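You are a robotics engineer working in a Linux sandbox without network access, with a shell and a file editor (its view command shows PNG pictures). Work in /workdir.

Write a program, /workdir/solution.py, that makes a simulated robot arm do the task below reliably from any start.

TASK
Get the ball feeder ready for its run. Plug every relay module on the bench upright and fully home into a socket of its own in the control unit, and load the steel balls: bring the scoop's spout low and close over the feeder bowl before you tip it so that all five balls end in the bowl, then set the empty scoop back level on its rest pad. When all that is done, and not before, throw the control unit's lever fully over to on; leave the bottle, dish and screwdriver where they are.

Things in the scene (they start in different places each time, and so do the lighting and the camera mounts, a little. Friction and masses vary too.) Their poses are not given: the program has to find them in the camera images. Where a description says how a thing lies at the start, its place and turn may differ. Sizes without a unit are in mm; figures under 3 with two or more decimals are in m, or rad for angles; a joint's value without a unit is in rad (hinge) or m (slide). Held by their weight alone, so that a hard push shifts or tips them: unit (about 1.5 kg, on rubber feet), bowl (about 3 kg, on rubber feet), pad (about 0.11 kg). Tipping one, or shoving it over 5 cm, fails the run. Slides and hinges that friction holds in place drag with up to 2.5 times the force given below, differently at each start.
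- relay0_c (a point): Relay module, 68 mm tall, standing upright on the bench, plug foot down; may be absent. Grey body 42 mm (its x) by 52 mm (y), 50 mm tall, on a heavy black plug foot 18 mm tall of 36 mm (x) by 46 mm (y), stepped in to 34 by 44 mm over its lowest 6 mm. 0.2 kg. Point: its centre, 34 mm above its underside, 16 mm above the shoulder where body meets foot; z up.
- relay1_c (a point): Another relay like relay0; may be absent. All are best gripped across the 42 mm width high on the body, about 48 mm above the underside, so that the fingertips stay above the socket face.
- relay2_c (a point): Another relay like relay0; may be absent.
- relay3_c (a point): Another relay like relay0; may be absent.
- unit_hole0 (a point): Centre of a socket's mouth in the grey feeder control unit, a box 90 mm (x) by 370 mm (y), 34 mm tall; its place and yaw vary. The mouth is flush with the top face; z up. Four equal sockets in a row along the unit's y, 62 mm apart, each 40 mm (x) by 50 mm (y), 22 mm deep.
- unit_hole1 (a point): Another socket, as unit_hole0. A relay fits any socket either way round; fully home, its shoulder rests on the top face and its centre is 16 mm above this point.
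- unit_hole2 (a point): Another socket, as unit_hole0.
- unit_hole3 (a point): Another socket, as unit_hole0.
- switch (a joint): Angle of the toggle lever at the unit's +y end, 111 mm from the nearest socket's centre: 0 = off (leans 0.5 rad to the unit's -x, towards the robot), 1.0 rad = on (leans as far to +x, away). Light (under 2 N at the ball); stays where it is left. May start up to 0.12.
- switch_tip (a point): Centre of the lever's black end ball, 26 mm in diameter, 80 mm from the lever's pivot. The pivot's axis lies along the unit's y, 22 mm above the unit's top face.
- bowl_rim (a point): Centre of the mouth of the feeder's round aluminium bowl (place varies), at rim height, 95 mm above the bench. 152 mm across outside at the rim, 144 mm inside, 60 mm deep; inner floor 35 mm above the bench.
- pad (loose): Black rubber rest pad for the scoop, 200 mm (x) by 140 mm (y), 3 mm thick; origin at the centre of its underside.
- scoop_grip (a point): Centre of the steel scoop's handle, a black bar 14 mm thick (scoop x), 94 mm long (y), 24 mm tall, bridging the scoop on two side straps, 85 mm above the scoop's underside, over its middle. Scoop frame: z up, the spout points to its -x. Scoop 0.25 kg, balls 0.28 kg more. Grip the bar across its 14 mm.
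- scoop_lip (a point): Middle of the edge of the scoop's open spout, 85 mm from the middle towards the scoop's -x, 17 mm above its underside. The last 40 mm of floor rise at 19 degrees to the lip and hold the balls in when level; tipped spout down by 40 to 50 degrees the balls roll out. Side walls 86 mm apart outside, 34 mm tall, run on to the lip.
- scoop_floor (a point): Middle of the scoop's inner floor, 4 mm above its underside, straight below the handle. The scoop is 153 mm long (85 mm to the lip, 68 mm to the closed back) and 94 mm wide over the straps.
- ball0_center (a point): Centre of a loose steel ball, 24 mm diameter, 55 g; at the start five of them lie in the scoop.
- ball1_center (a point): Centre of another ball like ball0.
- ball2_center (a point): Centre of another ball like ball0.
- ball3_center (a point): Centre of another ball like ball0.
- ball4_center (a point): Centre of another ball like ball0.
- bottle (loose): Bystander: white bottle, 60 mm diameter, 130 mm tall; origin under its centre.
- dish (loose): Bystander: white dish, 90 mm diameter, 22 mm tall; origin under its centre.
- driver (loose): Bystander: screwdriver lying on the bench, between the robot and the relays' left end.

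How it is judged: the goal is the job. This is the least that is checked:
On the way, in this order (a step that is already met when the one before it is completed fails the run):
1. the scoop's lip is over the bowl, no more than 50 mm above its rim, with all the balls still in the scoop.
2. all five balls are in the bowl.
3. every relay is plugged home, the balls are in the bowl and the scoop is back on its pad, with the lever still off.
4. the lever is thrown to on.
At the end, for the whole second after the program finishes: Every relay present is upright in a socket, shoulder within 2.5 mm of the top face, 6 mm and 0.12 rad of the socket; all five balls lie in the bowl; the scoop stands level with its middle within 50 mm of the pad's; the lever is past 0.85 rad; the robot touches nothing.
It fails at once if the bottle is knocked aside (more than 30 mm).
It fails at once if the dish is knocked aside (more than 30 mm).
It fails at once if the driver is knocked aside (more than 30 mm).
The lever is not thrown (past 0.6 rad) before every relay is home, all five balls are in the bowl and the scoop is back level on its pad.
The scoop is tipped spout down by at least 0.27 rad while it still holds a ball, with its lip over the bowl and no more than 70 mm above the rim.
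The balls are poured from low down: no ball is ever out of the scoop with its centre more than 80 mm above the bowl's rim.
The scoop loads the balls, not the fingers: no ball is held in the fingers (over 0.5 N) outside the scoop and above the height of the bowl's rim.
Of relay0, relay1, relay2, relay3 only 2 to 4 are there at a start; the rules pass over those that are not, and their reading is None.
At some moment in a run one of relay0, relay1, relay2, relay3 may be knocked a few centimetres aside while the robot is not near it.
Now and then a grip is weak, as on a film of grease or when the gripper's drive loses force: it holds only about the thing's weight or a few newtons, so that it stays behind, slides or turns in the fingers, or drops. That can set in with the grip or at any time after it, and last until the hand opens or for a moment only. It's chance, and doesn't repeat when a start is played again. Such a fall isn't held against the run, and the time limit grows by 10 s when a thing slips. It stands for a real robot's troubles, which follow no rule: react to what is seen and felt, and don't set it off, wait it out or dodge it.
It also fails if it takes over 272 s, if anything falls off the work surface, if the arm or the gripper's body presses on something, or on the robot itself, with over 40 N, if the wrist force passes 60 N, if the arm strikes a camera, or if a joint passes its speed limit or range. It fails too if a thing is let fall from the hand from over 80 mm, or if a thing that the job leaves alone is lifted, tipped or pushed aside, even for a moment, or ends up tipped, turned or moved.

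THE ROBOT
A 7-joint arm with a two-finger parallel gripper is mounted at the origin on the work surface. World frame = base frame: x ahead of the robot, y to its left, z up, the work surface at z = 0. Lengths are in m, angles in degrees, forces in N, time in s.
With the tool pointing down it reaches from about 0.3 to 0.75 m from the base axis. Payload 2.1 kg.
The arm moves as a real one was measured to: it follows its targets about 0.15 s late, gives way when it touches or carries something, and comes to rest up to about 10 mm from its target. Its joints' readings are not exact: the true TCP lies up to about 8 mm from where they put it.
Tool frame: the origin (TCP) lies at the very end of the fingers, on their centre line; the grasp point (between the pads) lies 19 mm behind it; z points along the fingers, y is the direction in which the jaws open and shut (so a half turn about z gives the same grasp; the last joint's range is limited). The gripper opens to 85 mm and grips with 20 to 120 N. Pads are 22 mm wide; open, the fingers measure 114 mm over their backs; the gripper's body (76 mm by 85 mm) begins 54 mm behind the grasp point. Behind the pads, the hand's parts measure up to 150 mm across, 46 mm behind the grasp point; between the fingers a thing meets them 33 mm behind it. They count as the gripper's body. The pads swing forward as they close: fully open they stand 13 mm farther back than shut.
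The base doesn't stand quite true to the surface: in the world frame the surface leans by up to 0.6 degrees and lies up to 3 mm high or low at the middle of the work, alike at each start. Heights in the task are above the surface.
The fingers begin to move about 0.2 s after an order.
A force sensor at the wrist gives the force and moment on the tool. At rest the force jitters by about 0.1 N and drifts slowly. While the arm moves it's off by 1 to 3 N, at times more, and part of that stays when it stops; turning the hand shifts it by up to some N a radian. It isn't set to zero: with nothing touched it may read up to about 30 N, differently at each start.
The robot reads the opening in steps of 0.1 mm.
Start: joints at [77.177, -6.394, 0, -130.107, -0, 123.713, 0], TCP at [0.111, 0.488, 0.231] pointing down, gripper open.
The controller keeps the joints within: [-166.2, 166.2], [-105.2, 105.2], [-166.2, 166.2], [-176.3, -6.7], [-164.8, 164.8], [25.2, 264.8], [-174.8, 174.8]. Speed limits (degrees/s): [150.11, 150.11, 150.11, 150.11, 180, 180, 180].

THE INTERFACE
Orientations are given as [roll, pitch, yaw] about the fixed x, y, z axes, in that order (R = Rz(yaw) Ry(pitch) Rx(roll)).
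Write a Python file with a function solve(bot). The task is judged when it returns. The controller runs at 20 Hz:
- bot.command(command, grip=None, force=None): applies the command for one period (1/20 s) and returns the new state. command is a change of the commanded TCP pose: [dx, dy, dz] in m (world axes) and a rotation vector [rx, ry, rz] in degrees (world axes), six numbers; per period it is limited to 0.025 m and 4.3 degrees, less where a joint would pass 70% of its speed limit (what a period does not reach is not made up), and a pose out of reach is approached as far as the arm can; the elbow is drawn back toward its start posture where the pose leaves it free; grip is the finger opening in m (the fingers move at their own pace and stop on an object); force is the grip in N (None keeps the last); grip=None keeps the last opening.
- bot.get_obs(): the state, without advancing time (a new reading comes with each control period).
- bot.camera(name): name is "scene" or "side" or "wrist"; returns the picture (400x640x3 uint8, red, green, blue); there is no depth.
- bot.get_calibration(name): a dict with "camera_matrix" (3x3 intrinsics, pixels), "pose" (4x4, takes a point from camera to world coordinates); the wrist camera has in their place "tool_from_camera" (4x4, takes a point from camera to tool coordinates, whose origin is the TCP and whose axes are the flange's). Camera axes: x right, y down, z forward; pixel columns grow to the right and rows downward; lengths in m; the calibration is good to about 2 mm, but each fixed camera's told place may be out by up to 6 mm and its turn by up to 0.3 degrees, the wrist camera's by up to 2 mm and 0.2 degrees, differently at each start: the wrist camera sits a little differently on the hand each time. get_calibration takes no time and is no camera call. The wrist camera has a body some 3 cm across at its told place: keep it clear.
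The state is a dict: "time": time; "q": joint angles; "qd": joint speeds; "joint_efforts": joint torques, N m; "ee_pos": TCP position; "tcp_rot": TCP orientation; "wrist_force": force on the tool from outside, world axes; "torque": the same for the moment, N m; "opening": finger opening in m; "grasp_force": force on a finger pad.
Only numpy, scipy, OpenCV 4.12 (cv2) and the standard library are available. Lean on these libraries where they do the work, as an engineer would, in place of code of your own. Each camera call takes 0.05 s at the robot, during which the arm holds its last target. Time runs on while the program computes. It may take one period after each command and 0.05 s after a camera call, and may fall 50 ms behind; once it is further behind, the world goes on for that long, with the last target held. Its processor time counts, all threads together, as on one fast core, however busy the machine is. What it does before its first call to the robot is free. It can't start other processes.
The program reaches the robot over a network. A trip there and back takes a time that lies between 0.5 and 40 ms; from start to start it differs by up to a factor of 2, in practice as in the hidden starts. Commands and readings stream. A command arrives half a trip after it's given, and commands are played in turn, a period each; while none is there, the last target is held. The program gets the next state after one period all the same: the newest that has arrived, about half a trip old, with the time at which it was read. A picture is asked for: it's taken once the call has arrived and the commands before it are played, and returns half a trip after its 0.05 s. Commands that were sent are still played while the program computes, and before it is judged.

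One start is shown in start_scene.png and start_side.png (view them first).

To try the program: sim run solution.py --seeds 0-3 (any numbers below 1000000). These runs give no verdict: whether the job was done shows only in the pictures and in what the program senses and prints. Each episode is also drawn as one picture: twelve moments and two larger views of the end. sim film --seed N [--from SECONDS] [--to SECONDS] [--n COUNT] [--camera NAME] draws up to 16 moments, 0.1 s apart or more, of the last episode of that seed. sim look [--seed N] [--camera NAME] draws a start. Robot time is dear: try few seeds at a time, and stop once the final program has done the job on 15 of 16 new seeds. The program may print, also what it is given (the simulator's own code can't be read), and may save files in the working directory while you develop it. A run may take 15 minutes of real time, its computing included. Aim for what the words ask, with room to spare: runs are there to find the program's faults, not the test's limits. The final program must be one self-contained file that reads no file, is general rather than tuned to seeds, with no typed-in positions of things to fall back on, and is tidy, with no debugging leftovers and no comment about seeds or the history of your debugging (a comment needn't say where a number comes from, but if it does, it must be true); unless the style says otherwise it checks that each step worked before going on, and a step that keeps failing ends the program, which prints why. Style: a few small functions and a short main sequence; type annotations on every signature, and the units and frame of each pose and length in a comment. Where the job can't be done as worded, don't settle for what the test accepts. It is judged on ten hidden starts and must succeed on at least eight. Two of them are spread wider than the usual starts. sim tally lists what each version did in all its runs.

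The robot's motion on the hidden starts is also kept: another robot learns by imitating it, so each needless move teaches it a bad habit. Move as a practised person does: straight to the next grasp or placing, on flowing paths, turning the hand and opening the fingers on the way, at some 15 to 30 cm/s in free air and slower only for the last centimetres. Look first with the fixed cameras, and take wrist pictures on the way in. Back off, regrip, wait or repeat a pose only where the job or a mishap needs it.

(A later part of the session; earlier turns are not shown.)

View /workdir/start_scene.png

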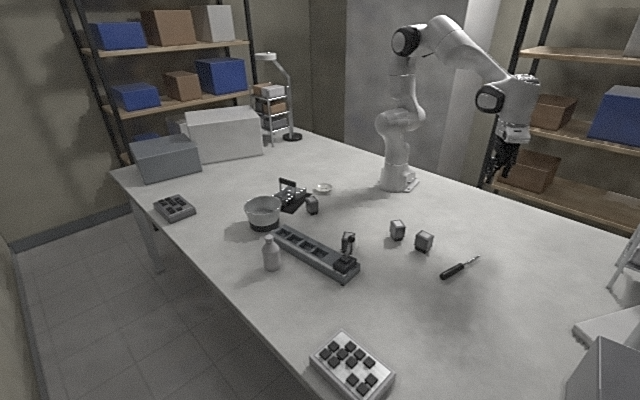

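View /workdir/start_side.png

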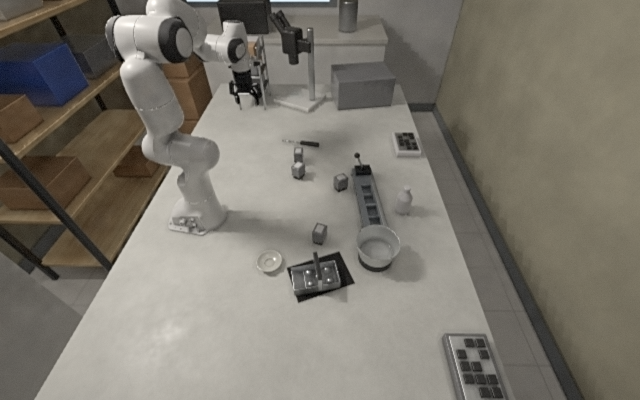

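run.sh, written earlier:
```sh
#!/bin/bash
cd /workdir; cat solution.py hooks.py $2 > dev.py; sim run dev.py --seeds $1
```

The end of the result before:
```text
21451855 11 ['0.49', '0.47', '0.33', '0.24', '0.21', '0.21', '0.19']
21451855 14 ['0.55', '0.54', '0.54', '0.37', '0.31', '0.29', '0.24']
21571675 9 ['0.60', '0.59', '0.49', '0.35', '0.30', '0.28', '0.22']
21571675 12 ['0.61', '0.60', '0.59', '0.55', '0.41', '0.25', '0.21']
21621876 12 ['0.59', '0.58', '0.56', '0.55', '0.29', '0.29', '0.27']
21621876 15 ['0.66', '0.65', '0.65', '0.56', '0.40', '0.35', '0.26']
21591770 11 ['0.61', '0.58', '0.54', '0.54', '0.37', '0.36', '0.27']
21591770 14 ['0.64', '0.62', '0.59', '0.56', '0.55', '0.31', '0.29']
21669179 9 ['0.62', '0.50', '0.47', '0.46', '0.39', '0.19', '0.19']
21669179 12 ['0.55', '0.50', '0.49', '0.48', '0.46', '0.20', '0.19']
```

```bash
cd /workdir; python3 - <<'E'
s=open('t4.py').read()
s=s.replace("sc=S.edge_scores(V,np.vstack([S.circle(3,56,1,12),S.circle(5,56,1,12)]),g,[0],bowl[2,3]);","pl=cv2.GaussianBlur(V.plan(g.corner,g.shape,.056+bowl[2,3],.001),(0,0),1.0); sc=(pl-cv2.dilate(pl,cv2.circle(np.zeros((17,17),'u1'),(8,8),8,1)))[None];")
open('t4.py','w').write(s)
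E
python3 t4.py
```

```text
21451855 11 ['0.40', '0.38', '0.14', '0.05', '0.01', '0.00', '0.00']
21451855 14 ['0.50', '0.46', '0.46', '0.19', '0.10', '0.07', '0.01']
21571675 9 ['0.43', '0.40', '0.29', '0.15', '0.06', '0.01', '0.00']
21571675 12 ['0.48', '0.48', '0.42', '0.39', '0.13', '0.02', '0.01']
21621876 12 ['0.39', '0.38', '0.35', '0.33', '0.05', '0.02', '0.01']
21621876 15 ['0.58', '0.58', '0.54', '0.46', '0.23', '0.05', '0.03']
21591770 11 ['0.53', '0.45', '0.40', '0.38', '0.08', '0.06', '0.04']
21591770 14 ['0.51', '0.50', '0.49', '0.44', '0.36', '0.14', '0.05']
21669179 9 ['0.58', '0.39', '0.39', '0.32', '0.07', '0.04', '0.04']
21669179 12 ['0.41', '0.39', '0.38', '0.26', '0.23', '0.02', '0.02']
```

```bash
cd /workdir; cp solution.py v1_solution.py; python3 - <<'E'
s=open('solution.py').read()
def rep(a,b):
    global s
    assert s.count(a)==1,(a,s.count(a)); s=s.replace(a,b)
def between(a,b,new):
    global s
    i=s.index(a); j=s.index(b,i) if b else len(s); s=s[:i]+new+s[j:]

rep("from scipy.ndimage import map_coordinates, maximum_filter","from scipy.ndimage import distance_transform_edt, map_coordinates, maximum_filter")
between("TRIES = 4","# ---------------------------------------------------------------- geometry",'''TRIES = 5

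# Heights above the bench.
UNIT_TOP, RELAY_TOP, BOWL_RIM, PAD_TOP = 0.034, 0.068, 0.095, 0.003
# Unit frame: origin under the middle of the box.
SOCKET_Y = (0.051, -0.011, -0.073, -0.135)
SEATED_Z = 0.016  # underside of a relay that is fully home
PIVOT = np.array([0.0, 0.162, 0.056])
LEVER_ARM, KNOB_RADIUS = 0.080, 0.013
# Relay and scoop frames: origin in the middle of the underside.
RELAY_TCP_Z, RELAY_TCP_Z_MAX, SCOOP_TCP_Z = 0.034, 0.053, 0.068  # TCP height in the frame of the thing gripped
RELAY_WIDTH, RELAY_LENGTH, HANDLE_WIDTH = 0.042, 0.052, 0.014
LIP = np.array([-0.085, 0.0, 0.017])
# The part of the bench that the arm can reach: world xy of its middle, half extents.
BENCH, BENCH_HALF = np.array([0.5, 0.0]), (0.32, 0.64)


class Failure(Exception):
    """The job cannot be completed."""


class Mishap(Exception):
    """A step went wrong and is worth another try."""


''')
rep('''def down(position''','''def hand_of(tool: Array) -> Array:
    """Hand for a pose of the tool frame, its yaw within half a turn of the arm's bearing."""
    roll, pitch, yaw = Rotation.from_matrix(tool[:3, :3]).as_euler("xyz")
    return np.r_[tool[:3, 3], roll % (2 * np.pi), pitch, bearing(tool) + wrap(yaw - bearing(tool))]


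def turned(axes: str, *angles: float) -> Array:
    """Pose that only turns, about the named fixed axes in turn."""
    result = np.eye(4)
    result[:3, :3] = Rotation.from_euler(axes, [angles]).as_matrix()[0]
    return result


def down(position''')
rep('''def wrap(angle: Any, period: float = 2 * np.pi) -> Any:
    """Angle brought within half a period of zero."""
    return (angle + period / 2) % period - period / 2
''','''def bearing(frame: Array) -> float:
    """Direction of a frame's origin as seen from the robot's base."""
    return float(np.arctan2(frame[1, 3], frame[0, 3]))


def distance(first: Array, second: Array) -> float:
    """Level distance between the origins of two frames."""
    return float(np.linalg.norm(first[:2, 3] - second[:2, 3]))


def wrap(angle: Any) -> Any:
    """Angle brought within half a turn of zero."""
    return (angle + np.pi) % (2 * np.pi) - np.pi
''')
between("def grip_yaw(","# ---------------------------------------------------------------- models",'''def handiest(tools: Sequence[Array], yaw: float) -> Array:
    """Of equivalent tool poses, the hand within the wrist's range whose yaw is nearest the given one."""
    hands = [hand_of(tool) for tool in tools if abs(wrap(yaw_of(tool) - bearing(tool))) < WRIST_RANGE]
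    return min(hands, key=lambda hand: abs(hand[5] - yaw))


def grip_hand(thing: Array, height: float, yaw: float) -> Array:
    """Hand along a thing's -z, its TCP at a height in the thing's frame, its jaws along the thing's x."""
    return handiest([thing @ hand_pose(down((0, 0, height), side * np.pi / 2)) for side in (1, -1)], yaw)


def place_hand(goal: Array, held: Array, yaw: float) -> Array:
    """Hand that brings a thing (held: its pose in the tool frame) to the goal pose, either way round."""
    return handiest([goal @ pose((0, 0, 0), turn) @ np.linalg.inv(held) for turn in (0, np.pi)], yaw)


''')
between("UNIT = np.vstack","PAD = rect",'''UNIT = np.vstack([rectangle(42, 52, 34, -1, 8, y * 1e3) for y in SOCKET_Y]
                 + [line((45, -180), (45, 185), 34, -1, 8), line((-45, 185), (-45, -180), 34, -1, 8),
                    line((29, -175), (29, 130), 34, 0, 10), line((-45, -180), (45, -180), 34, 0, 8),
                    line((45, 185), (-45, 185), 34, -1, 8)])
UNIT_SIDES = UNIT[(np.abs(UNIT[:, 0]) > 0.025) & (np.abs(UNIT[:, 1]) < 0.14)]
BOWL = np.vstack([circle(76, 95, 0, 48), circle(72, 95, 0, 48)])
KNOB = circle(13.5, 0, -1, 24)
''')
rep('''

# ---------------------------------------------------------------- vision''','''

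def lying_relay(width: float, height: float) -> tuple[Array, Array]:
    """Edge model and pose of a fallen relay (mm across and tall) in a level frame under its centre, foot to -y."""
    model = np.vstack([rectangle(width, 50, height, 0, 4, 9), rectangle(width - 6, 18, height - 3, -1, 4, -25)])
    return model, pose((0, -RELAY_TOP / 2, height / 2e3)) @ turned("zx", 0 if width < height else np.pi / 2, -np.pi / 2)


LYING = (lying_relay(42, 52), lying_relay(52, 42))


# ---------------------------------------------------------------- vision''')
rep('''def refine(view: View, model: Array, guess: Array, tilt: float = 0.005) -> tuple[Array, float]:''','''def refine(view: View, model: Array, guess: Array, sure: bool = True) -> tuple[Array, float]:''')
rep("The guess must be good to some 5 pixels; tilt is how far its lean may be out.","The guess must be good to some 5 pixels; sure says that its height and lean are about right.")
rep("1 / np.array([0.02, 0.02, 0.004, tilt, tilt, 0.3]) ** 2","1 / np.array([0.02, 0.02, 0.004, 0.007, 0.007, 0.3] if sure else [0.03, 0.03, 0.03, 0.1, 0.1, 0.3]) ** 2")
rep("if seen.sum() < 0.15 * len(model):","if seen.sum() < 20:")
between("def locate(","def find_fixture",'''def locate(view: View, model: Array, guess: Array, reach: float, turn: float, sure: bool = True) -> tuple[Array, float]:
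    """Search a wrist picture within a reach and a turn of the guess, then refine."""
    grid, step = Grid.about(guess[:2, 3], reach, 0.002), 0.004 / np.hypot(model[:, 0], model[:, 1]).max()
    yaws = yaw_of(guess) + step * np.arange(-round(turn / step), round(turn / step) + 1)
    layer, xy, _ = grid.best(edge_scores(view, model, grid, yaws, guess[2, 3]))
    return refine(view, model, pose((*xy, guess[2, 3]), yaws[layer]), sure)


def locate_lying(view: View, guess: Array) -> tuple[Array, float]:
    """Search a wrist picture around the guess for a relay on its side, on the bench or on the unit."""
    options = [(model, stance, pose((0, 0, z), yaw)) for model, stance in LYING for z in (0, UNIT_TOP)
               for yaw in np.radians(np.arange(0, 360, 12))]
    grid, xy = Grid.about(guess[:2, 3], 0.11, 0.003), guess[:2, 3]
    for _ in range(2):  # the second pass draws the relay as it looks from where it was found
        layer, xy, score = grid.best(relay_scores(view, grid, [level @ stance for _, stance, level in options]))
        grid = Grid.about(xy, 0.02, 0.002)
    model, stance, level = options[layer]
    level, share = refine(view, model, pose((*xy, 0)) @ level)
    return level @ stance, share if score > 0.3 else 0.0


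def locate_held(view: View, model: Array, held: Array) -> Array:
    """Pose in the tool frame of the thing in the fingers, which may have slid down from the pose given."""
    for slide in (0.0, 0.005, -0.005, 0.010, 0.015, 0.020, 0.025):
        thing, share = refine(view, model, view.tool @ held @ pose((0, 0, -slide)))
        if share > 0.7:
            return np.linalg.inv(view.tool) @ thing
    raise Mishap("the thing in the fingers has slipped out of place")


def count_balls(view: View, bowl: Array) -> int:
    """Number of glints, one to a ball, on the floor of the bowl."""
    grid = Grid.about(bowl[:2, 3], 0.07, 0.001)
    plan = cv2.GaussianBlur(view.plan(grid.corner, grid.shape, bowl[2, 3] + 0.056, grid.cell), (0, 0), 1.0)
    glint = plan - cv2.dilate(plan, cv2.circle(np.zeros((17, 17), np.uint8), (8, 8), 8, 1))
    return int(np.sum((glint == maximum_filter(glint, 21)) & (glint > 0.04) & grid.near(bowl[:2, 3], 0.055)))


@dataclass
class Scene:
    """Latest poses of the things, each with its origin in the middle of its underside."""
    unit: Array
    bowl: Array
    pad: Array
    scoop: Array
    overview: View  # the side camera's picture at the start
    loose: list[Array]  # relays still to be plugged
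    filled: list[float]  # the y, in the unit's frame, of each socket with a relay in it
    poured: bool = False

    def seat(self, y: float) -> Array:
        """Pose of a relay that is fully home in the socket at this y of the unit."""
        return self.unit @ pose((0, y, SEATED_Z))

    def relays(self) -> list[Array]:
        """Poses of all relays that are not in the hand."""
        return self.loose + [self.seat(y) for y in self.filled]

    def knob(self, angle: float) -> Array:
        """World position of the centre of the lever's knob at a lever angle."""
        return apply(self.unit, PIVOT + LEVER_ARM * np.array([np.sin(angle - 0.5), 0, np.cos(angle - 0.5)]))

    def obstacles(self) -> Array:
        """World points along the top edges of the things in the hand's way."""
        things = [(self.unit, UNIT), (self.bowl, BOWL)] + [(relay, RELAY) for relay in self.relays()]
        things += [(pose(self.knob(0) + (0, 0, KNOB_RADIUS)), KNOB), (self.unit @ pose(PIVOT), circle(32, 12, 0, 16))]
        return np.vstack([apply(frame, model[:, :3]) for frame, model in things])


''')
rep('''        _, xy, rough = grid.best(scores)''','''        _, xy, _ = grid.best(scores)''')
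rep('''        note("relay?", xy, rough, score, np.degrees(yaws[layer]))\n''','')
between("def note(","# ---------------------------------------------------------------- the robot","")
rep("        self.trimming = np.ones(6)  # 0 for a coordinate held back by a contact\n","        self.touching = False  # a contact holds the hand back, so its error must not be trimmed out\n")
rep("        self.watch: Callable[[], None] | None = None  # called after every step\n","        self.width = 0.0  # of the thing in the fingers, 0 for none\n")
rep("due) * self.trimming /","due) * (not self.touching) /")
rep('''        if self.watch:
            self.watch()
''','''        if self.state["opening"] < self.width - 0.006:
            self.width = 0.0
            raise Mishap("the fingers lost their hold")
''')
rep('"""Play one control period."""','"""Play one control period. Raises Mishap when the thing in the fingers is gone."""')
between("    def settle(","    def look(",'''    def arrived(self, tolerance: float) -> bool:
        """Whether the hand is within a distance of its aim; a turn counts as its arc at 0.1 m."""
        return bool(np.linalg.norm((self.hand - self.aim) * np.repeat([1, 0.1], 3)) < tolerance)

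    def settle(self, tolerance: float) -> None:
        """Let the hand arrive within a distance of its aim."""
        self.wait(1.0, lambda: self.arrived(tolerance))

    def press(self, goal: Array, speed: float, limit: float, tolerance: float = 0.001) -> bool:
        """Move to within a tolerance of the goal, but stop where the force against the motion passes the limit.

        True if it stopped on a contact.
        """
        direction = (goal - self.hand)[:3] / np.linalg.norm((goal - self.hand)[:3])
        free = self.force

        def blocked() -> bool:
            self.touching = bool((free - self.force) @ direction > limit)
            return self.touching

        if not self.move(goal, speed, until=blocked):
            self.wait(0.7, lambda: blocked() or self.arrived(tolerance))
        if self.touching:
            self.aim = self.aim + np.r_[direction * ((self.hand - self.aim)[:3] @ direction), 0, 0, 0]
            self.aims.extend([self.aim] * len(self.aims))
            self.path.extend([self.aim] * len(self.path))
        return self.touching

    def grip(self, width: float, squeeze: float) -> None:
        """Shut the fingers on a thing of the given width. Raises Mishap if there is no firm hold on it."""
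        self.opening, self.squeeze = 0.0, squeeze
        self.wait(0.25)
        firm = self.wait(0.8, lambda: self.state["grasp_force"] > 0.6 * squeeze)
        self.touching = False
        if not firm or abs(self.state["opening"] - width) > 0.005:
            raise Mishap("the fingers got no firm hold")
        self.width = width

    def release(self, opening: float) -> None:
        """Open the fingers and wait until they are free."""
        self.opening, self.width = opening, 0.0
        self.wait(1.0, lambda: self.state["opening"] > opening - 0.004)
        self.touching = False

''')
rep('''        self.state = self.bot.get_obs()
        part''','''        self.state = self.bot.get_obs()
        part''')
between("            inner = self.state","            view.clear[-25:]",'''            inner = self.state["opening"] / 2
            finger = ((inner, 0.0), (inner + 0.016, 0.0), (inner, -0.07), (0.08, -0.07))  # tool y, z
            for side in (-1, 1):
                view.hide(apply(tool, [(x, side * y, z) for x in (-0.013, 0.03) for y, z in finger]))
''')
between("# ---------------------------------------------------------------- the job",None,'''# ---------------------------------------------------------------- moving about

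def clear_height(scene: Scene, hands: Array, opening: float, margin: float, hang: float | None = None) -> float:
    """Lowest TCP height at which these downward hands stay a level margin away from every obstacle.

    hang is how far a relay in the fingers reaches below the TCP.
    """
    points, height = scene.obstacles(), 0.0
    for hand in hands:
        x, y, _ = np.abs(apply(np.linalg.inv(pose(hand[:3], hand[5])), points)).T - margin
        out = y - opening / 2  # beyond a pad's face
        parts = [(np.hypot(x, y) < 0.034 if hang else x < -1, -(hang or 0)),  # the relay
                 ((x < 0.011) & (out < 0.015), 0.0),  # fingers
                 ((x < 0.020) & (out < 0.033), np.interp(out, (0.015, 0.033), (0.041, 0.050))),  # knuckles
                 ((x < 0.040) & (y < 0.075), 0.070)]  # body
        underside = np.select(*zip(*parts), np.inf)
        height = max(height, (points[:, 2] - underside).max())
    return height


def travel(robot: Robot, scene: Scene, goal: Array) -> None:
    """Take the empty hand to the goal, first up and in the end down where something stands in the way."""
    height = clear_height(scene, np.linspace(robot.aim, goal, 20), robot.opening, 0.025) + 0.02
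    robot.move(at_height(robot.aim, max(robot.aim[2], height)))
    robot.move(at_height(goal, max(goal[2], height)))
    robot.move(goal)


def look_in_passing(robot: Robot, spot: Array, goal: Array) -> View:
    """Head for the goal on a path bent to pass near a spot (world xy); picture it when the camera is nearest."""
    def offset(hand: Array) -> Array:
        return apply(hand_pose(hand), (-0.06, 0, 0))[:2] - spot

    via = min(np.linspace(robot.aim, goal, 40), key=lambda hand: np.linalg.norm(offset(hand)))
    via[:2] -= offset(via) * max(0, 1 - 0.06 / np.linalg.norm(offset(via)))
    robot.move(via)
    robot.move(goal, until=lambda: offset(robot.hand) @ (goal - via)[:2] > 0)
    return robot.look()


def take(robot: Robot, grasp: Array, approach: float, width: float, squeeze: float) -> None:
    """Come in along the fingers over the approach distance, feeling for obstacles, and grip."""
    robot.move(np.r_[apply(hand_pose(grasp), (0, 0, -approach)), grasp[3:]], CAREFUL)
    if robot.press(grasp, 0.1, 8.0, 0.006) and np.linalg.norm((robot.hand - grasp)[:3]) > 0.025:
        raise Mishap("the fingers ran into something")
    robot.grip(width, squeeze)


def lift_off(robot: Robot, goal: Array, speed: float, model: Array, held: Array) -> None:
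    """Lift to the goal's height and go there. A thing that slips on the way up is put back, and Mishap raised."""
    start = robot.aim
    robot.move(at_height(start, goal[2]), speed)
    robot.move(goal, speed, until=lambda: robot.hand[2] > min(goal[2] - 0.015, start[2] + 0.06))
    try:
        check_hold(robot, model, held)
    except Mishap:
        put_down(robot, start)
        raise
    robot.move(goal, speed)


def check_hold(robot: Robot, model: Array, held: Array) -> None:
    """Raise Mishap if the grip has gone slack or the thing has slid from its pose in the tool frame."""
    slide = np.linalg.norm(locate_held(robot.look(), model, held)[:3, 3] - held[:3, 3])
    if slide > 0.008 or robot.state["grasp_force"] < 0.3 * robot.squeeze:
        raise Mishap("the grip is slipping")


def put_down(robot: Robot, rest: Array, margin: float = 0.035) -> None:
    """Carry the thing level to above the hand at which it rests, feel down from a margin above that, let go."""
    robot.move(at_height(rest, max(robot.aim[2], rest[2] + margin)), CAREFUL if margin > 0.02 else FAST)
    robot.move(at_height(rest, rest[2] + margin), CAREFUL)
    robot.settle(0.015)
    robot.press(at_height(rest, rest[2] - 0.012), CREEP, 6.0)
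    robot.release(robot.width + 0.02)


def retry(robot: Robot, scene: Scene, step: Callable[[Robot, Scene, bool], None]) -> None:
    """Run a step until it works; it is told whether a mishap came before."""
    for attempt in range(TRIES):
        try:
            return step(robot, scene, attempt > 0)
        except Mishap as mishap:
            print(f"{step.__name__}: {mishap}")
            robot.release(max(robot.state["opening"] + 0.01, 0.05) if robot.opening == 0 else robot.opening)
    raise Failure(f"{step.__name__} went wrong {TRIES} times")


# ---------------------------------------------------------------- the relays

def without_relays(view: View, relays: Sequence[Array]) -> View:
    """The view with these relays masked out."""
    for relay in relays:
        view.hide(apply(relay, box(46, 56, 18, 69)))
    return view


def sight_relay(robot: Robot, scene: Scene, guess: Array) -> Array | None:
    """Pose of the relay that should stand near the guess, from a wrist picture on the way down to it."""
    above = grip_hand(pose(guess[:3, 3], yaw_of(guess)), 0.135, np.pi / 2)
    travel(robot, scene, above)
    robot.opening = 0.062
    robot.move(at_height(above, above[2] - 0.015), CAREFUL)
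    robot.wait(0.15)
    relay, share = locate(without_relays(robot.look(), scene.relays()), RELAY, guess, 0.06, np.pi / 2)
    return relay if share > 0.75 else None


def search_relay(robot: Robot, scene: Scene, guess: Array) -> Array:
    """Pose of a relay that has gone astray, however it stands or lies, from wrist pictures higher up."""
    robot.opening = 0.085
    for shift in (0.04, 0.12, -0.04):
        travel(robot, scene, down(apply(pose(guess[:3, 3] * (1, 1, 0), np.pi / 2), (shift, 0, 0.18)), np.pi / 2))
        robot.settle(0.004)
        view = without_relays(robot.look(), scene.relays())
        middle = pose((*apply(view.tool, (-0.04, 0, 0))[:2], SEATED_Z))
        relay, share = locate(view, RELAY, middle, 0.12, np.pi / 2, sure=False)
        if share > 0.8:
            return relay
        relay, share = locate_lying(view, middle)
        if share > 0.6:
            return relay
    raise Failure("cannot find a relay that went astray")


def socket_holding(scene: Scene, relay: Array) -> float | None:
    """The y, in the unit's frame, of the socket in which the relay is fully home, if there is one."""
    for y in SOCKET_Y:
        if distance(relay, scene.seat(y)) < 0.008 and abs(relay[2, 3] - scene.seat(y)[2, 3]) < 0.005:
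            return y
    return None


def standing_grasp(robot: Robot, scene: Scene, relay: Array) -> tuple[Array, float]:
    """Hand and width for gripping an upright relay; sets the opening.

    Next to an obstacle the grip is narrower and higher, and as a last resort across the relay's length.
    """
    if relay[2, 2] > 0.99:
        relay = pose(relay[:3, 3], yaw_of(relay))
    for width, turn, gap, highest in ((RELAY_WIDTH, 0, 0.020, RELAY_TCP_Z + 0.006), (RELAY_WIDTH, 0, 0.010, RELAY_TCP_Z_MAX),
                                      (RELAY_LENGTH, np.pi / 2, 0.010, RELAY_TCP_Z_MAX)):
        frame = relay @ pose((0, 0, 0), turn)
        height = clear_height(scene, [grip_hand(frame, 0, robot.aim[5])], width + gap, 0.004) + 0.002 - relay[2, 3]
        if height < highest:
            break
    robot.opening = width + gap
    return grip_hand(frame, np.clip(height, RELAY_TCP_Z, RELAY_TCP_Z_MAX), robot.aim[5]), width


def lying_grasp(robot: Robot, relay: Array) -> tuple[Array, float]:
    """Hand and width for gripping a fallen relay, leaning towards its top so that it can be stood up."""
    width = RELAY_WIDTH if abs(relay[2, 0]) < 0.5 else RELAY_LENGTH
    level = pose(apply(relay, (0, 0, 0.046)) + (0, 0, 0.008), np.arctan2(-relay[0, 2], relay[1, 2]))
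    robot.opening = width + 0.018
    return grip_hand(level @ turned("x", -0.6), -0.019, robot.aim[5]), width


def stand_aside(robot: Robot, scene: Scene, held: Array) -> Array:
    """Stand the relay in the fingers on a bare part of the bench, and return its pose there."""
    grid = Grid.about(BENCH, BENCH_HALF, 0.005)
    plan = cv2.GaussianBlur(scene.overview.plan(grid.corner, grid.shape, 0, grid.cell), (0, 0), 1.0)
    bare = np.hypot(*np.gradient(plan)) < 0.05
    for point in scene.obstacles()[::4]:
        bare &= ~grid.near(point, 0.02)
    room = np.minimum(distance_transform_edt(bare) * grid.cell, 0.14)
    room *= grid.near((0, 0), 0.6) & ~grid.near((0, 0), 0.4) & grid.near(robot.aim[:2], 0.4)
    spot = pose((*grid.best(room[None])[1], scene.unit[2, 3]))
    # A leaning hand keeps its reach if it leans square to the arm.
    lean = np.linalg.inv(held)[:2, 2]
    yaw = bearing(spot) - np.arctan2(lean[1], lean[0]) + np.pi / 2
    rest = place_hand(pose(spot[:3, 3], yaw), held, robot.aim[5])
    robot.move(at_height(robot.aim, 0.19))
    robot.move(at_height(rest, 0.19))
    put_down(robot, rest)
    robot.move(at_height(rest, 0.14))
    return hand_pose(rest) @ held


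def insert(robot: Robot, scene: Scene, held: Array) -> None:
    """Carry the relay in the fingers to the next free socket, press it home and let go."""
    y = next(y for y in SOCKET_Y if y not in scene.filled)
    hover = place_hand(pose((0, 0, 0.042)) @ scene.seat(y), held, np.pi / 2)
    hang = held[2, 3]
    height = clear_height(scene, np.linspace(robot.aim, hover, 20), RELAY_WIDTH, 0.025, hang) + 0.018
    lift_off(robot, at_height(hover, max(height, hover[2], robot.aim[2] + 0.03)), FAST, LABEL, held)
    robot.press(at_height(hover, hover[2] - 0.002), CAREFUL, 10.0, 0.008)
    for attempt in range(TRIES):
        view = robot.look()
        try:
            held = locate_held(view, LABEL, held)
        except Mishap:
            put_down(robot, place_hand(scene.seat(y), held, np.pi / 2))
            raise
        view.hide(apply(view.tool @ held, box(38, 48, 0, 18)))
        without_relays(view, [view.tool @ held] + scene.relays())
        unit, share = locate(view, UNIT, scene.unit, *((0.008, 0.02) if scene.filled else (0.025, 0.07)))
        if share > 0.5:
            scene.unit = unit
        # Each further try feels a little to another side.
        nudge = 0.002 * min(attempt, 1) * np.array([np.cos(attempt * np.pi / 2), np.sin(attempt * np.pi / 2), 0])
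        home = place_hand(scene.seat(y) @ pose(nudge), held, np.pi / 2)
        robot.move(at_height(home, home[2] + 0.027), 0.08)
        robot.settle(0.003)
        robot.press(at_height(home, home[2] - 0.005), CREEP, 7.0)
        if robot.hand[2] < home[2] + 0.007:
            robot.release(RELAY_WIDTH + 0.014)
            return
        robot.touching = False
        robot.move(at_height(home, home[2] + 0.038), 0.1)
        robot.settle(0.004)
    raise Failure("a relay will not go into its socket")


def plug_relay(robot: Robot, scene: Scene, again: bool) -> None:
    """Plug in the nearest loose relay; one that lies or is hemmed in is only stood where it can be gripped."""
    if not again:
        scene.loose.sort(key=lambda relay: distance(relay, hand_pose(robot.aim)))
    guess = scene.loose.pop(0)
    relay = None if again else sight_relay(robot, scene, guess)
    if relay is None:
        relay = search_relay(robot, scene, guess)
        if relay[2, 2] > 0.99 and socket_holding(scene, relay) is None:
            closer = sight_relay(robot, scene, relay)
            relay = relay if closer is None else closer
    if socket_holding(scene, relay) is None:
        standing = relay[2, 2] > 0.7
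        grasp, width = standing_grasp(robot, scene, relay) if standing else lying_grasp(robot, relay)
        try:
            take(robot, grasp, 0.05 if standing else 0.07, width, 60)
            held = np.linalg.inv(hand_pose(robot.hand)) @ relay
            if not standing or width != RELAY_WIDTH:
                scene.loose.append(stand_aside(robot, scene, held))
                return
            held[1, 3] = 0  # the jaws have centred it
            insert(robot, scene, held)
            view = robot.look()
            relay = view.tool @ locate_held(view, LABEL, held)
            if socket_holding(scene, relay) is None:
                raise Mishap("the relay is not home")
        except Mishap:
            scene.loose.insert(0, pose(robot.hand[:3]))
            raise
    scene.filled.append(socket_holding(scene, relay))


# ---------------------------------------------------------------- the balls

def sight_scoop(robot: Robot, scene: Scene, again: bool) -> None:
    """Find the scoop from above; at first also refine the bowl, on the way, and the pad."""
    above = grip_hand(pose(scene.scoop[:3, 3] * (1, 1, 0), yaw_of(scene.scoop)), 0.23 if again else 0.19, np.pi / 2)
    robot.move(at_height(robot.aim, max(robot.aim[2], 0.16)))
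    robot.opening = 0.05
    if again:
        robot.move(above)
        robot.settle(0.004)
        scoop, share = locate(robot.look(), SCOOP, scene.scoop, 0.1, np.pi, sure=False)
    else:
        guess = pose((*scene.bowl[:2, 3], scene.unit[2, 3]))
        bowl, share = locate(look_in_passing(robot, guess[:2, 3], above), BOWL, guess, 0.025, 0)
        scene.bowl = pose(bowl[:3, 3]) if share > 0.4 else guess
        robot.move(above)
        robot.move(at_height(above, 0.17), CAREFUL)
        robot.wait(0.15)
        view = robot.look()
        scoop, share = locate(view, SCOOP, scene.scoop, 0.04, 0.5)
        pad, pad_share = locate(view, PAD, pose((*scene.pad[:2, 3], guess[2, 3]), yaw_of(scene.pad)), 0.02, 0.12)
        scene.pad = pose(pad[:3, 3], yaw_of(pad)) if pad_share > 0.5 else scene.pad
    if share < 0.6:
        raise Mishap("cannot make out the scoop")
    scene.scoop = pose(scoop[:3, 3], yaw_of(scoop)) if scoop[2, 2] > 0.995 else scoop


def pour(robot: Robot, scene: Scene, held: Array) -> None:
    """Carry the scoop's lip low over the bowl, tip the scoop about the lip, and level it again."""
    # Pouring nearly square to the arm keeps the wrist within reach and range.
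    heading = bearing(scene.bowl) - np.sign(held[1, 0]) * 1.15

    def tipped(angle: float) -> Array:
        lip = (0.022, 0, BOWL_RIM + np.interp(angle, (0, 0.4, 0.82), (0.035, 0.021, 0.014)))
        scoop = pose(scene.bowl[:3, 3], heading) @ pose(lip) @ turned("y", -angle) @ pose(-LIP)
        return hand_of(scoop @ np.linalg.inv(held))

    start = robot.aim
    lift_off(robot, tipped(0), CAREFUL, SCOOP, held)
    robot.settle(0.015)
    try:
        check_hold(robot, SCOOP, held)
    except Mishap:
        robot.move(at_height(robot.aim, robot.aim[2] + 0.02), CAREFUL)
        put_down(robot, start)
        raise
    for angle in np.linspace(0, 0.82, 7)[1:]:
        robot.move(tipped(angle), rate=0.45)
    robot.wait(0.7)
    scene.poured = True
    for angle in (0.4, 0):
        robot.move(tipped(angle), rate=1.0)


def load_balls(robot: Robot, scene: Scene, again: bool) -> None:
    """Pour the balls into the bowl and set the scoop back on its pad."""
    sight_scoop(robot, scene, again)
    grasp = grip_hand(scene.scoop, SCOOP_TCP_Z, np.pi / 2)
    held = np.linalg.inv(hand_pose(grasp)) @ scene.scoop
    try:
        take(robot, grasp, 0.045, HANDLE_WIDTH, 100)
        if scene.poured:
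            robot.move(at_height(robot.aim, robot.aim[2] + 0.11))
        else:
            pour(robot, scene, held)
        rest = hand_of(scene.pad @ pose((0, 0, PAD_TOP)) @ np.linalg.inv(held))
        put_down(robot, rest, 0.014)
        view = robot.look()
        scoop = view.tool @ locate_held(view, SCOOP, held)
        if distance(scoop, scene.pad) > 0.03 or abs(scoop[2, 3] - scene.pad[2, 3] - PAD_TOP) > 0.012:
            raise Mishap("the scoop is not on its pad")
    except Mishap:
        scene.scoop = pose((*robot.hand[:2], scene.pad[2, 3]), yaw_of(hand_pose(robot.hand) @ held))
        raise


def above_knob(scene: Scene, angle: float, height: float) -> Array:
    """Hand at a height above the lever's knob, its jaws along the lever's throw."""
    return down(scene.knob(angle) + (0, 0, height), yaw_of(scene.unit) + np.pi / 2)


def check_balls(robot: Robot, scene: Scene) -> None:
    """Count the balls in the bowl on the way to the lever; if some seem missing, look again from closer by."""
    robot.move(at_height(robot.aim, 0.18))
    robot.opening = 0.045
    count = count_balls(look_in_passing(robot, scene.bowl[:2, 3], above_knob(scene, 0, 0.06)), scene.bowl)
    for shift in ((0, 0.07), (0.05, 0.04), (-0.05, 0.1)):
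        if count < 5:
            robot.move(down((*(scene.bowl[:2, 3] + shift), 0.17), np.pi / 2))
            robot.settle(0.005)
            count = count_balls(robot.look(), scene.bowl)
    if count < 5:
        raise Failure(f"only {count} of the five balls are in the bowl")


# ---------------------------------------------------------------- the lever

def throw_lever(robot: Robot, scene: Scene, again: bool) -> None:
    """Straddle the lever's knob and push it over with the inside of one finger."""
    def pushing(angle: float) -> Array:
        return above_knob(scene, angle, -0.012) + np.r_[scene.unit[:3, 0] * (robot.opening / 2 - KNOB_RADIUS), 0, 0, 0]

    def knob_angle(view: View) -> float:
        angles, grid = np.linspace(-0.1, 1.15, 26), Grid.about((0, 0), 0.005, 0.001)
        scores = [edge_scores(view, KNOB, Grid(grid.corner + knob[:2], grid.shape, grid.cell), [0.0], knob[2])[0, 4:7].max()
                  for knob in map(scene.knob, angles)]
        return float(angles[np.argmax(scores)])

    robot.move(above_knob(scene, 0, 0.06))
    robot.wait(0.15)
    view = robot.look()
    angle = knob_angle(view) if again else 0.0
    unit, share = refine(without_relays(view, scene.relays()), UNIT_SIDES, scene.unit)
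    if share > 0.6 and distance(unit, scene.unit) < 0.008:
        scene.unit = unit
    robot.move(above_knob(scene, angle, 0.025), CAREFUL)
    if robot.press(above_knob(scene, angle, -0.012), 0.1, 6.0, 0.012):
        robot.move(above_knob(scene, angle, 0.06), CAREFUL)
        raise Mishap("the fingers ran into the lever")
    for passing in np.linspace(angle, max(angle, 0.8), 4):
        robot.move(pushing(passing), 0.07)
    robot.press(pushing(1.01), 0.03, 3.0, 0.002)
    robot.touching = False
    robot.move(above_knob(scene, 1, 0.0), 0.1)
    robot.move(above_knob(scene, 1, 0.06), CAREFUL)
    robot.settle(0.006)
    if knob_angle(robot.look()) < 0.9:
        raise Mishap("the lever is not fully over")


# ---------------------------------------------------------------- the job

def survey(robot: Robot) -> Scene:
    """Find everything with the fixed cameras."""
    views = [robot.look("side"), robot.look("scene")]
    unit = find_fixture(views, UNIT[::2], np.radians(np.arange(-36, 37, 2.4)), "control unit")
    bowl = find_fixture(views, BOWL, [0.0], "bowl")
    pad = find_fixture(views, PAD, np.radians(np.arange(-90, 90, 6)), "rest pad")
    scene = Scene(unit, bowl, pad, pad @ pose((0, 0, PAD_TOP)), views[0], [], [])
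    scene.loose = find_relays(views, scene)
    if not scene.loose:
        raise Failure("cannot see any relay")
    return scene


def solve(bot: Any) -> None:
    """Do the whole job, or print why not."""
    robot = Robot(bot)
    try:
        scene = survey(robot)
        while scene.loose:
            retry(robot, scene, plug_relay)
        retry(robot, scene, load_balls)
        check_balls(robot, scene)
        retry(robot, scene, throw_lever)
    except Failure as failure:
        print(f"Stopped: {failure}.")
''')
open('solution.py','w').write(s)
E
cat >> hooks.py <<'E'
def _d(T): return '%s y%.1f t%.1f'%((T[:3,3]*1e3).round(1),np.degrees(yaw_of(T)),np.degrees(np.arccos(np.clip(abs(T[2,2]),0,1))))
def _nm(m): return next((k for k,v in globals().items() if v is m and k.isupper()),len(m))
def _wrap(name,fmt):
    f=globals()[name]
    def g(*a,**k):
        r=f(*a,**k); note(name,fmt(r,*a)); return r
    g.__name__=name; globals()[name]=g
_wrap('locate',lambda r,v,m,g,*a:'%s %s s%.2f d%s'%(_nm(m),_d(r[0]),r[1],((r[0]-g)[:3,3]*1e3).round(0)))
_wrap('locate_lying',lambda r,*a:'%s s%.2f'%(_d(r[0]),r[1]))
_wrap('locate_held',lambda r,v,m,h:'%s d%s s%.2f'%(_nm(m),((r-h)[:3,3]*1e3).round(1),_L['fits'][-1][4]))
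_wrap('count_balls',lambda r,*a:r)
_wrap('find_relays',lambda r,*a:len(r))
_wrap('standing_grasp',lambda r,ro,s,T:'h%.0f w%.0f o%.0f'%((r[0][2]-T[2,3])*1e3,r[1]*1e3,ro.opening*1e3))
_sh=socket_holding
def socket_holding(s,T):
    r=_sh(s,T)
    if r is not None and _L.get('last') is not T: note('seated',((T-s.seat(r))[:3,3]*1e3).round(1)); _L['last']=T
    return r
_press=Robot.press
def _p(s,goal,speed,*a):
    r=_press(s,goal,speed,*a)
    if r or speed<.05: note('press',r,((s.hand-goal)[:3]*1e3).round(1))
    return r
Robot.press=_p
E
sed -i '/^S.note/d' t3.py; python3 t3.py; time ./run.sh 2-5
```

```text
1.73s [0.57 0.14] [ 0.635 -0.235] [ 0.485 -0.415] 3
1.40s [0.535 0.11 ] [ 0.425 -0.145] [ 0.395 -0.365] 2
1.14s [0.675 0.075] [ 0.43  -0.115] [ 0.44  -0.295] 4
0.91s [0.475 0.225] [ 0.64  -0.145] [ 0.505 -0.355] 3
0.91s [0.605 0.045] [ 0.435 -0.205] [ 0.585 -0.335] 3
0.89s [0.65  0.125] [ 0.42  -0.125] [ 0.505 -0.315] 4
0.92s [0.525 0.165] [ 0.635 -0.085] [ 0.54 -0.4 ] 2
0.96s [0.68  0.085] [ 0.515 -0.23 ] [ 0.465 -0.44 ] 2
0.99s [0.605 0.08 ] [ 0.405 -0.185] [ 0.6   -0.325] 3
1.07s [0.62 0.16] [ 0.54 -0.14] [ 0.47  -0.295] 2
0.98s [0.64  0.095] [ 0.605 -0.17 ] [ 0.43 -0.35] 2
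0.95s [0.635 0.04 ] [ 0.49  -0.215] [ 0.455 -0.46 ] 2
seed 2: ran (42.72 s, 0.69 s of it while the program computed)
  peaks (forces smoothed over 0.04 s; joint_speed as a share of its limit): {'wrist_N': 10.13, 'joint_speed': 0.49}
  printed:
    0.10 find_relays 3
    2.25 locate RELAY [356.3 237.7   1. ] y157.5 t0.1 s1.00 d[ 1. -2.  1.]
    2.25 standing_grasp h34 w42 o62
    4.21 locate_held LABEL d[ 2.3 -0.5 -0.1] s0.76
    4.86 locate_held LABEL d[ 1.5 -0.4 -1.3] s1.00
    4.86 locate UNIT [470.3 225.6   1.6] y-5.2 t0.0 s0.94 d[-5.  1.  2.]
    6.37 press True [0.3 0.2 5.3]
    6.72 locate_held LABEL d[ 2.5 -0.7 -0.2] s0.97
    6.72 seated [ 0.2  1.7 -0.6]
    8.37 locate RELAY [507.2 -16.8   3.8] y102.3 t0.0 s0.93 d[  3. -12.   4.]
    8.37 standing_grasp h34 w42 o62
    10.42 locate_held LABEL d[ 1.2 -0.3  0.1] s1.00
    11.87 locate_held LABEL d[ 2.7 -0.5  1.7] s0.95
    11.87 locate UNIT [471.6 225.3   2.1] y-5.2 t0.1 s0.87 d[ 1. -0.  1.]
    13.37 press True [0.6 0.7 3.7]
    13.72 locate_held LABEL d[ 3.2 -0.8  1.8] s0.95
    13.72 seated [ 0.5  1.5 -1.1]
    15.47 locate RELAY [ 518.1 -104.4    3.6] y164.0 t0.0 s0.97 d[ 0. -5.  4.]
    15.47 standing_grasp h49 w42 o52
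    17.27 locate_held LABEL d[ 2.5 -0.5  1.4] s1.00
    18.82 locate_held LABEL d[ 2.6 -0.6  1.5] s1.00
    18.82 locate UNIT [472.7 224.7   1.7] y-5.2 t0.1 s0.75 d[ 1. -1. -0.]
    20.32 press True [0.6 0.3 3.7]
    20.68 locate_held LABEL d[ 3.2 -1.6  1.8] s1.00
    20.68 seated [-0.2  1.3 -1.3]
    22.27 locate BOWL [ 637.7 -149.3    2.1] y-0.1 t0.2 s0.91 d[-2. -4.  0.]
    23.48 locate SCOOP [ 499.  -356.4    7.6] y14.7 t0.3 s0.92 d[-6. -1.  5.]
    23.48 locate PAD [ 501.3 -361.2    0.2] y10.0 t0.4 s0.97 d[-4. -6. -2.]
    25.82 locate_held SCOOP d[ 2.5 -0.6  3.4] s0.85
    27.38 locate_held SCOOP d[ 2.  -1.7  4. ] s0.85
    33.58 press True [ 1.7  1.  20. ]
    33.98 locate_held SCOOP d[ 1.3 -0.8  4.8] s0.77
    35.73 count_balls 6
    40.38 press False [-1.1  0.3  1.2]
    saved data/r_22188896.pkl
seed 3: ran (50.63 s, 0.35 s of it while the program computed)
  peaks (forces smoothed over 0.04 s; joint_speed as a share of its limit): {'wrist_N': 13.33, 'joint_speed': 0.48}
  printed:
    0.10 find_relays 4
    2.20 locate RELAY [457.5 350.1   2.5] y27.8 t0.0 s0.95 d[2. 6. 2.]
    2.20 standing_grasp h34 w42 o62
    4.30 locate_held LABEL d[ 0.7  0.1 -1.6] s1.00
    6.36 locate_held LABEL d[ 0.9  0.  -1.4] s1.00
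    6.36 locate UNIT [687.   79.3   3.9] y1.5 t0.2 s0.91 d[12.  4.  4.]
    7.96 press True [0.4 0.4 5.6]
    8.31 locate_held LABEL d[ 1.  -0.3 -1.2] s1.00
    8.31 seated [-0.   0.8  0.6]
    9.86 locate RELAY [555.4 145.6   3.2] y69.0 t0.0 s0.93 d[3. 6. 3.]
    9.86 standing_grasp h34 w42 o62
    11.86 locate_held LABEL d[ 0.4 -0.3 -0.7] s1.00
    13.26 locate_held LABEL d[ 0.4 -0.2 -0.6] s1.00
    13.26 locate UNIT [687.7  79.2   5.2] y1.6 t0.1 s0.93 d[ 1. -0.  1.]
    14.71 press True [0.9 0.8 4.1]
    15.06 locate_held LABEL d[ 0.6 -0.5 -0.4] s1.00
    15.06 seated [ 0.8  1.1 -1. ]
    16.61 locate RELAY [441.6 108.    3.2] y65.9 t0.0 s0.93 d[3. 4. 3.]
    16.61 standing_grasp h34 w42 o62
    18.66 locate_held LABEL d[ 0.6 -0.2 -0.6] s1.00
    20.11 locate_held LABEL d[ 0.7 -0.2 -0.4] s1.00
    20.11 locate UNIT [688.5  78.4   5.3] y1.5 t0.1 s0.80 d[ 1. -1.  0.]
    21.56 press True [0.3 0.8 4.1]
    21.91 locate_held LABEL d[ 0.7 -0.4 -0.4] s1.00
    21.91 seated [ 0.4  1.  -0.8]
    23.87 locate RELAY [414.5 248.7   2.4] y156.3 t0.0 s0.93 d[3. 9. 2.]
    23.87 standing_grasp h34 w42 o62
    25.87 locate_held LABEL d[ 0.8  0.1 -0.8] s1.00
    27.87 locate_held LABEL d[ 0.8 -0.  -0.7] s1.00
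    27.87 locate UNIT [691.6  76.3   5.1] y0.6 t0.1 s0.66 d[ 3. -2. -0.]
    29.37 press True [0.7 1.  4.9]
    29.72 locate_held LABEL d[ 3.6 -2.1  1.5] s1.00
    29.72 seated [-1.3  4.2 -2.1]
    31.07 locate BOWL [ 433.9 -109.8    2. ] y-0.6 t0.2 s0.73 d[ 4.  5. -3.]
    32.12 locate SCOOP [ 442.  -296.     7.3] y1.3 t0.1 s0.94 d[ 2. -1.  4.]
    32.12 locate PAD [ 443.7 -299.6    1. ] y-14.3 t0.4 s0.93 d[ 4. -5. -4.]
    34.47 locate_held SCOOP d[2.8 0.2 2.6] s0.96
    35.77 locate_held SCOOP d[2.1 0.1 0.8] s0.82
    41.82 press True [-0.3 -1.2 15.7]
    42.22 locate_held SCOOP d[ 1.2 -0.9  1.5] s0.96
    43.87 count_balls 6
    48.38 press False [-1.7 -0.6  0.8]
    saved data/r_22192781.pkl
seed 4: ran (42.28 s, 0.51 s of it while the program computed)
  peaks (forces smoothed over 0.04 s; joint_speed as a share of its limit): {'wrist_N': 12.38, 'joint_speed': 0.49}
  printed:
    0.10 find_relays 3
    1.96 locate RELAY [345.8 339.3   2.4] y-5.5 t0.0 s1.00 d[11.  2.  2.]
    1.96 standing_grasp h34 w42 o62
    4.07 locate_held LABEL d[ 1.7 -0.2  1. ] s1.00
    6.32 locate_held LABEL d[ 1.8 -0.2  1.3] s1.00
    6.32 locate UNIT [613.8  46.8   0.9] y-5.1 t0.1 s0.84 d[9. 2. 1.]
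    7.77 press True [1.  0.9 5.7]
    8.12 locate_held LABEL d[ 1.9 -0.8  1.4] s1.00
    8.12 seated [0.5 1.2 0.6]
    9.32 locate RELAY [470.7   0.7   2.3] y30.5 t0.0 s0.95 d[11. -0.  2.]
    9.32 standing_grasp h34 w42 o62
    11.32 locate_held LABEL d[1.1 0.  0.2] s1.00
    12.32 locate_held LABEL d[1.1 0.1 0.3] s1.00
    12.32 locate UNIT [614.4  45.8   1.8] y-5.2 t0.2 s0.89 d[ 1. -1.  1.]
    14.27 press False [ 0.3 -0.4  4.3]
    14.62 locate_held LABEL d[ 0.7  0.6 -2.2] s1.00
    14.62 seated [-0.4 -0.5  0.1]
    16.22 locate RELAY [435.1 227.4   1.3] y150.4 t0.0 s0.91 d[11. -1.  1.]
    16.22 standing_grasp h34 w42 o62
    18.27 locate_held LABEL d[ 0.8  0.2 -0.5] s1.00
    19.88 locate_held LABEL d[ 1.1  0.1 -0.2] s1.00
    19.88 locate UNIT [614.9  45.2   1.8] y-5.2 t0.2 s0.82 d[ 0. -1.  0.]
    21.32 press True [0.9 0.9 5.6]
    21.68 locate_held LABEL d[ 0.6 -1.5  0.1] s1.00
    21.68 seated [-0.6  1.   0.5]
    22.82 locate BOWL [ 442.8 -204.6    1.2] y0.0 t0.0 s0.67 d[ 8.  0. -1.]
    23.93 locate SCOOP [ 591.1 -330.4    4.7] y-12.7 t0.3 s0.94 d[6. 5. 2.]
    23.93 locate PAD [ 592.  -339.5   -0.9] y-8.2 t0.3 s0.95 d[ 7. -4. -3.]
    26.32 locate_held SCOOP d[ 2.2 -0.6  2.2] s0.82
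    27.62 locate_held SCOOP d[ 1.1 -1.2  0.4] s0.76
    33.92 press True [ 1.8  1.1 15.3]
    34.33 locate_held SCOOP d[ 2.  -0.7  1. ] s0.93
    35.83 count_balls 5
    39.98 press False [-0.7 -0.4  0.9]
    saved data/r_22180554.pkl
seed 5: ran (50.12 s, 0.89 s of it while the program computed)
  peaks (forces smoothed over 0.04 s; joint_speed as a share of its limit): {'wrist_N': 11.6, 'joint_speed': 0.53}
  printed:
    0.10 find_relays 4
    2.29 locate RELAY [320.5 321.6   0.5] y-3.4 t0.1 s1.00 d[5. 1. 1.]
    2.29 standing_grasp h34 w42 o62
    4.29 locate_held LABEL d[ 1.4 -0.5 -0.4] s1.00
    5.95 locate_held LABEL d[ 1.2 -0.6 -0.5] s1.00
    5.95 locate UNIT [656.8 119.2   2.6] y-2.7 t0.1 s0.94 d[ 7. -6.  3.]
    7.50 press True [0.5 0.8 4.1]
    7.85 locate_held LABEL d[ 1.9 -1.  -0.3] s1.00
    7.85 seated [ 0.1  1.6 -1.1]
    9.20 locate RELAY [546.8  52.8   2.2] y116.4 t0.0 s0.91 d[ 7. -1.  2.]
    9.20 standing_grasp h34 w42 o62
    11.20 locate_held LABEL d[ 0.6 -0.6 -0.6] s1.00
    12.50 locate_held LABEL d[ 1.5 -0.7  0.4] s1.00
    12.50 locate UNIT [658.3 118.5   2.2] y-2.9 t0.1 s0.93 d[ 2. -1. -0.]
    14.00 press True [0.4 0.7 4.8]
    14.35 locate_held LABEL d[ 2.5 -1.3  1.5] s1.00
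    14.35 seated [ 0.2  2.1 -1. ]
    15.85 locate RELAY [489.3 114.3   2.8] y102.1 t0.0 s0.97 d[ 3. -3.  3.]
    15.85 standing_grasp h34 w42 o62
    17.85 locate_held LABEL d[ 0.2 -0.9  0.3] s1.00
    19.35 locate_held LABEL d[ 0.5 -1.   0.6] s1.00
    19.35 locate UNIT [659.2 118.2   1.9] y-2.8 t0.1 s0.77 d[ 1. -0. -0.]
    20.80 press True [0.5 0.8 5.7]
    21.16 locate_held LABEL d[ 1.8 -1.1  1.7] s1.00
    21.16 seated [ 0.7  2.3 -0.1]
    22.71 locate RELAY [450.3 194.1   1.7] y106.2 t0.1 s0.95 d[ 6. -2.  2.]
    22.71 standing_grasp h34 w42 o62
    24.76 locate_held LABEL d[-0.6 -0.5 -0.8] s1.00
    26.31 locate_held LABEL d[ 0.  -0.6 -0.1] s1.00
    26.31 locate UNIT [659.9 116.9   3. ] y-2.8 t0.0 s0.89 d[ 1. -1.  1.]
    27.71 press True [ 0.3 -0.5  5.3]
    28.06 locate_held LABEL d[ 3.  -2.3  2.2] s1.00
    28.06 seated [-0.8  2.4 -1.8]
    29.31 locate BOWL [ 425.1 -126.4    1.8] y0.2 t0.3 s0.71 d[ 5. -1. -1.]
    30.51 locate SCOOP [ 501.8 -311.1    5.1] y27.1 t0.7 s0.90 d[-3.  4.  2.]
    30.51 locate PAD [ 507.5 -324.7   -0.7] y15.2 t0.3 s0.86 d[  3. -10.  -4.]
    32.86 locate_held SCOOP d[ 2.  -1.   2.8] s0.82
    34.56 locate_held SCOOP d[ 1.3 -0.8  0.6] s0.80
    41.06 press True [ 0.5 -1.5 15.8]
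    41.47 locate_held SCOOP d[ 0.7 -1.2  1.1] s0.94
    43.12 count_balls 6
    47.82 press False [-2.  -0.3  0.7]
    saved data/r_22197826.pkl
seed 2 drawn, picture: /workdir/pics/film_25_2.png
seed 3 drawn, picture: /workdir/pics/film_25_3.png
seed 4 drawn, picture: /workdir/pics/film_25_4.png
seed 5 drawn, picture: /workdir/pics/film_25_5.png
4 run

real	2m21.166s
user	0m0.055s
sys	0m0.012s
```

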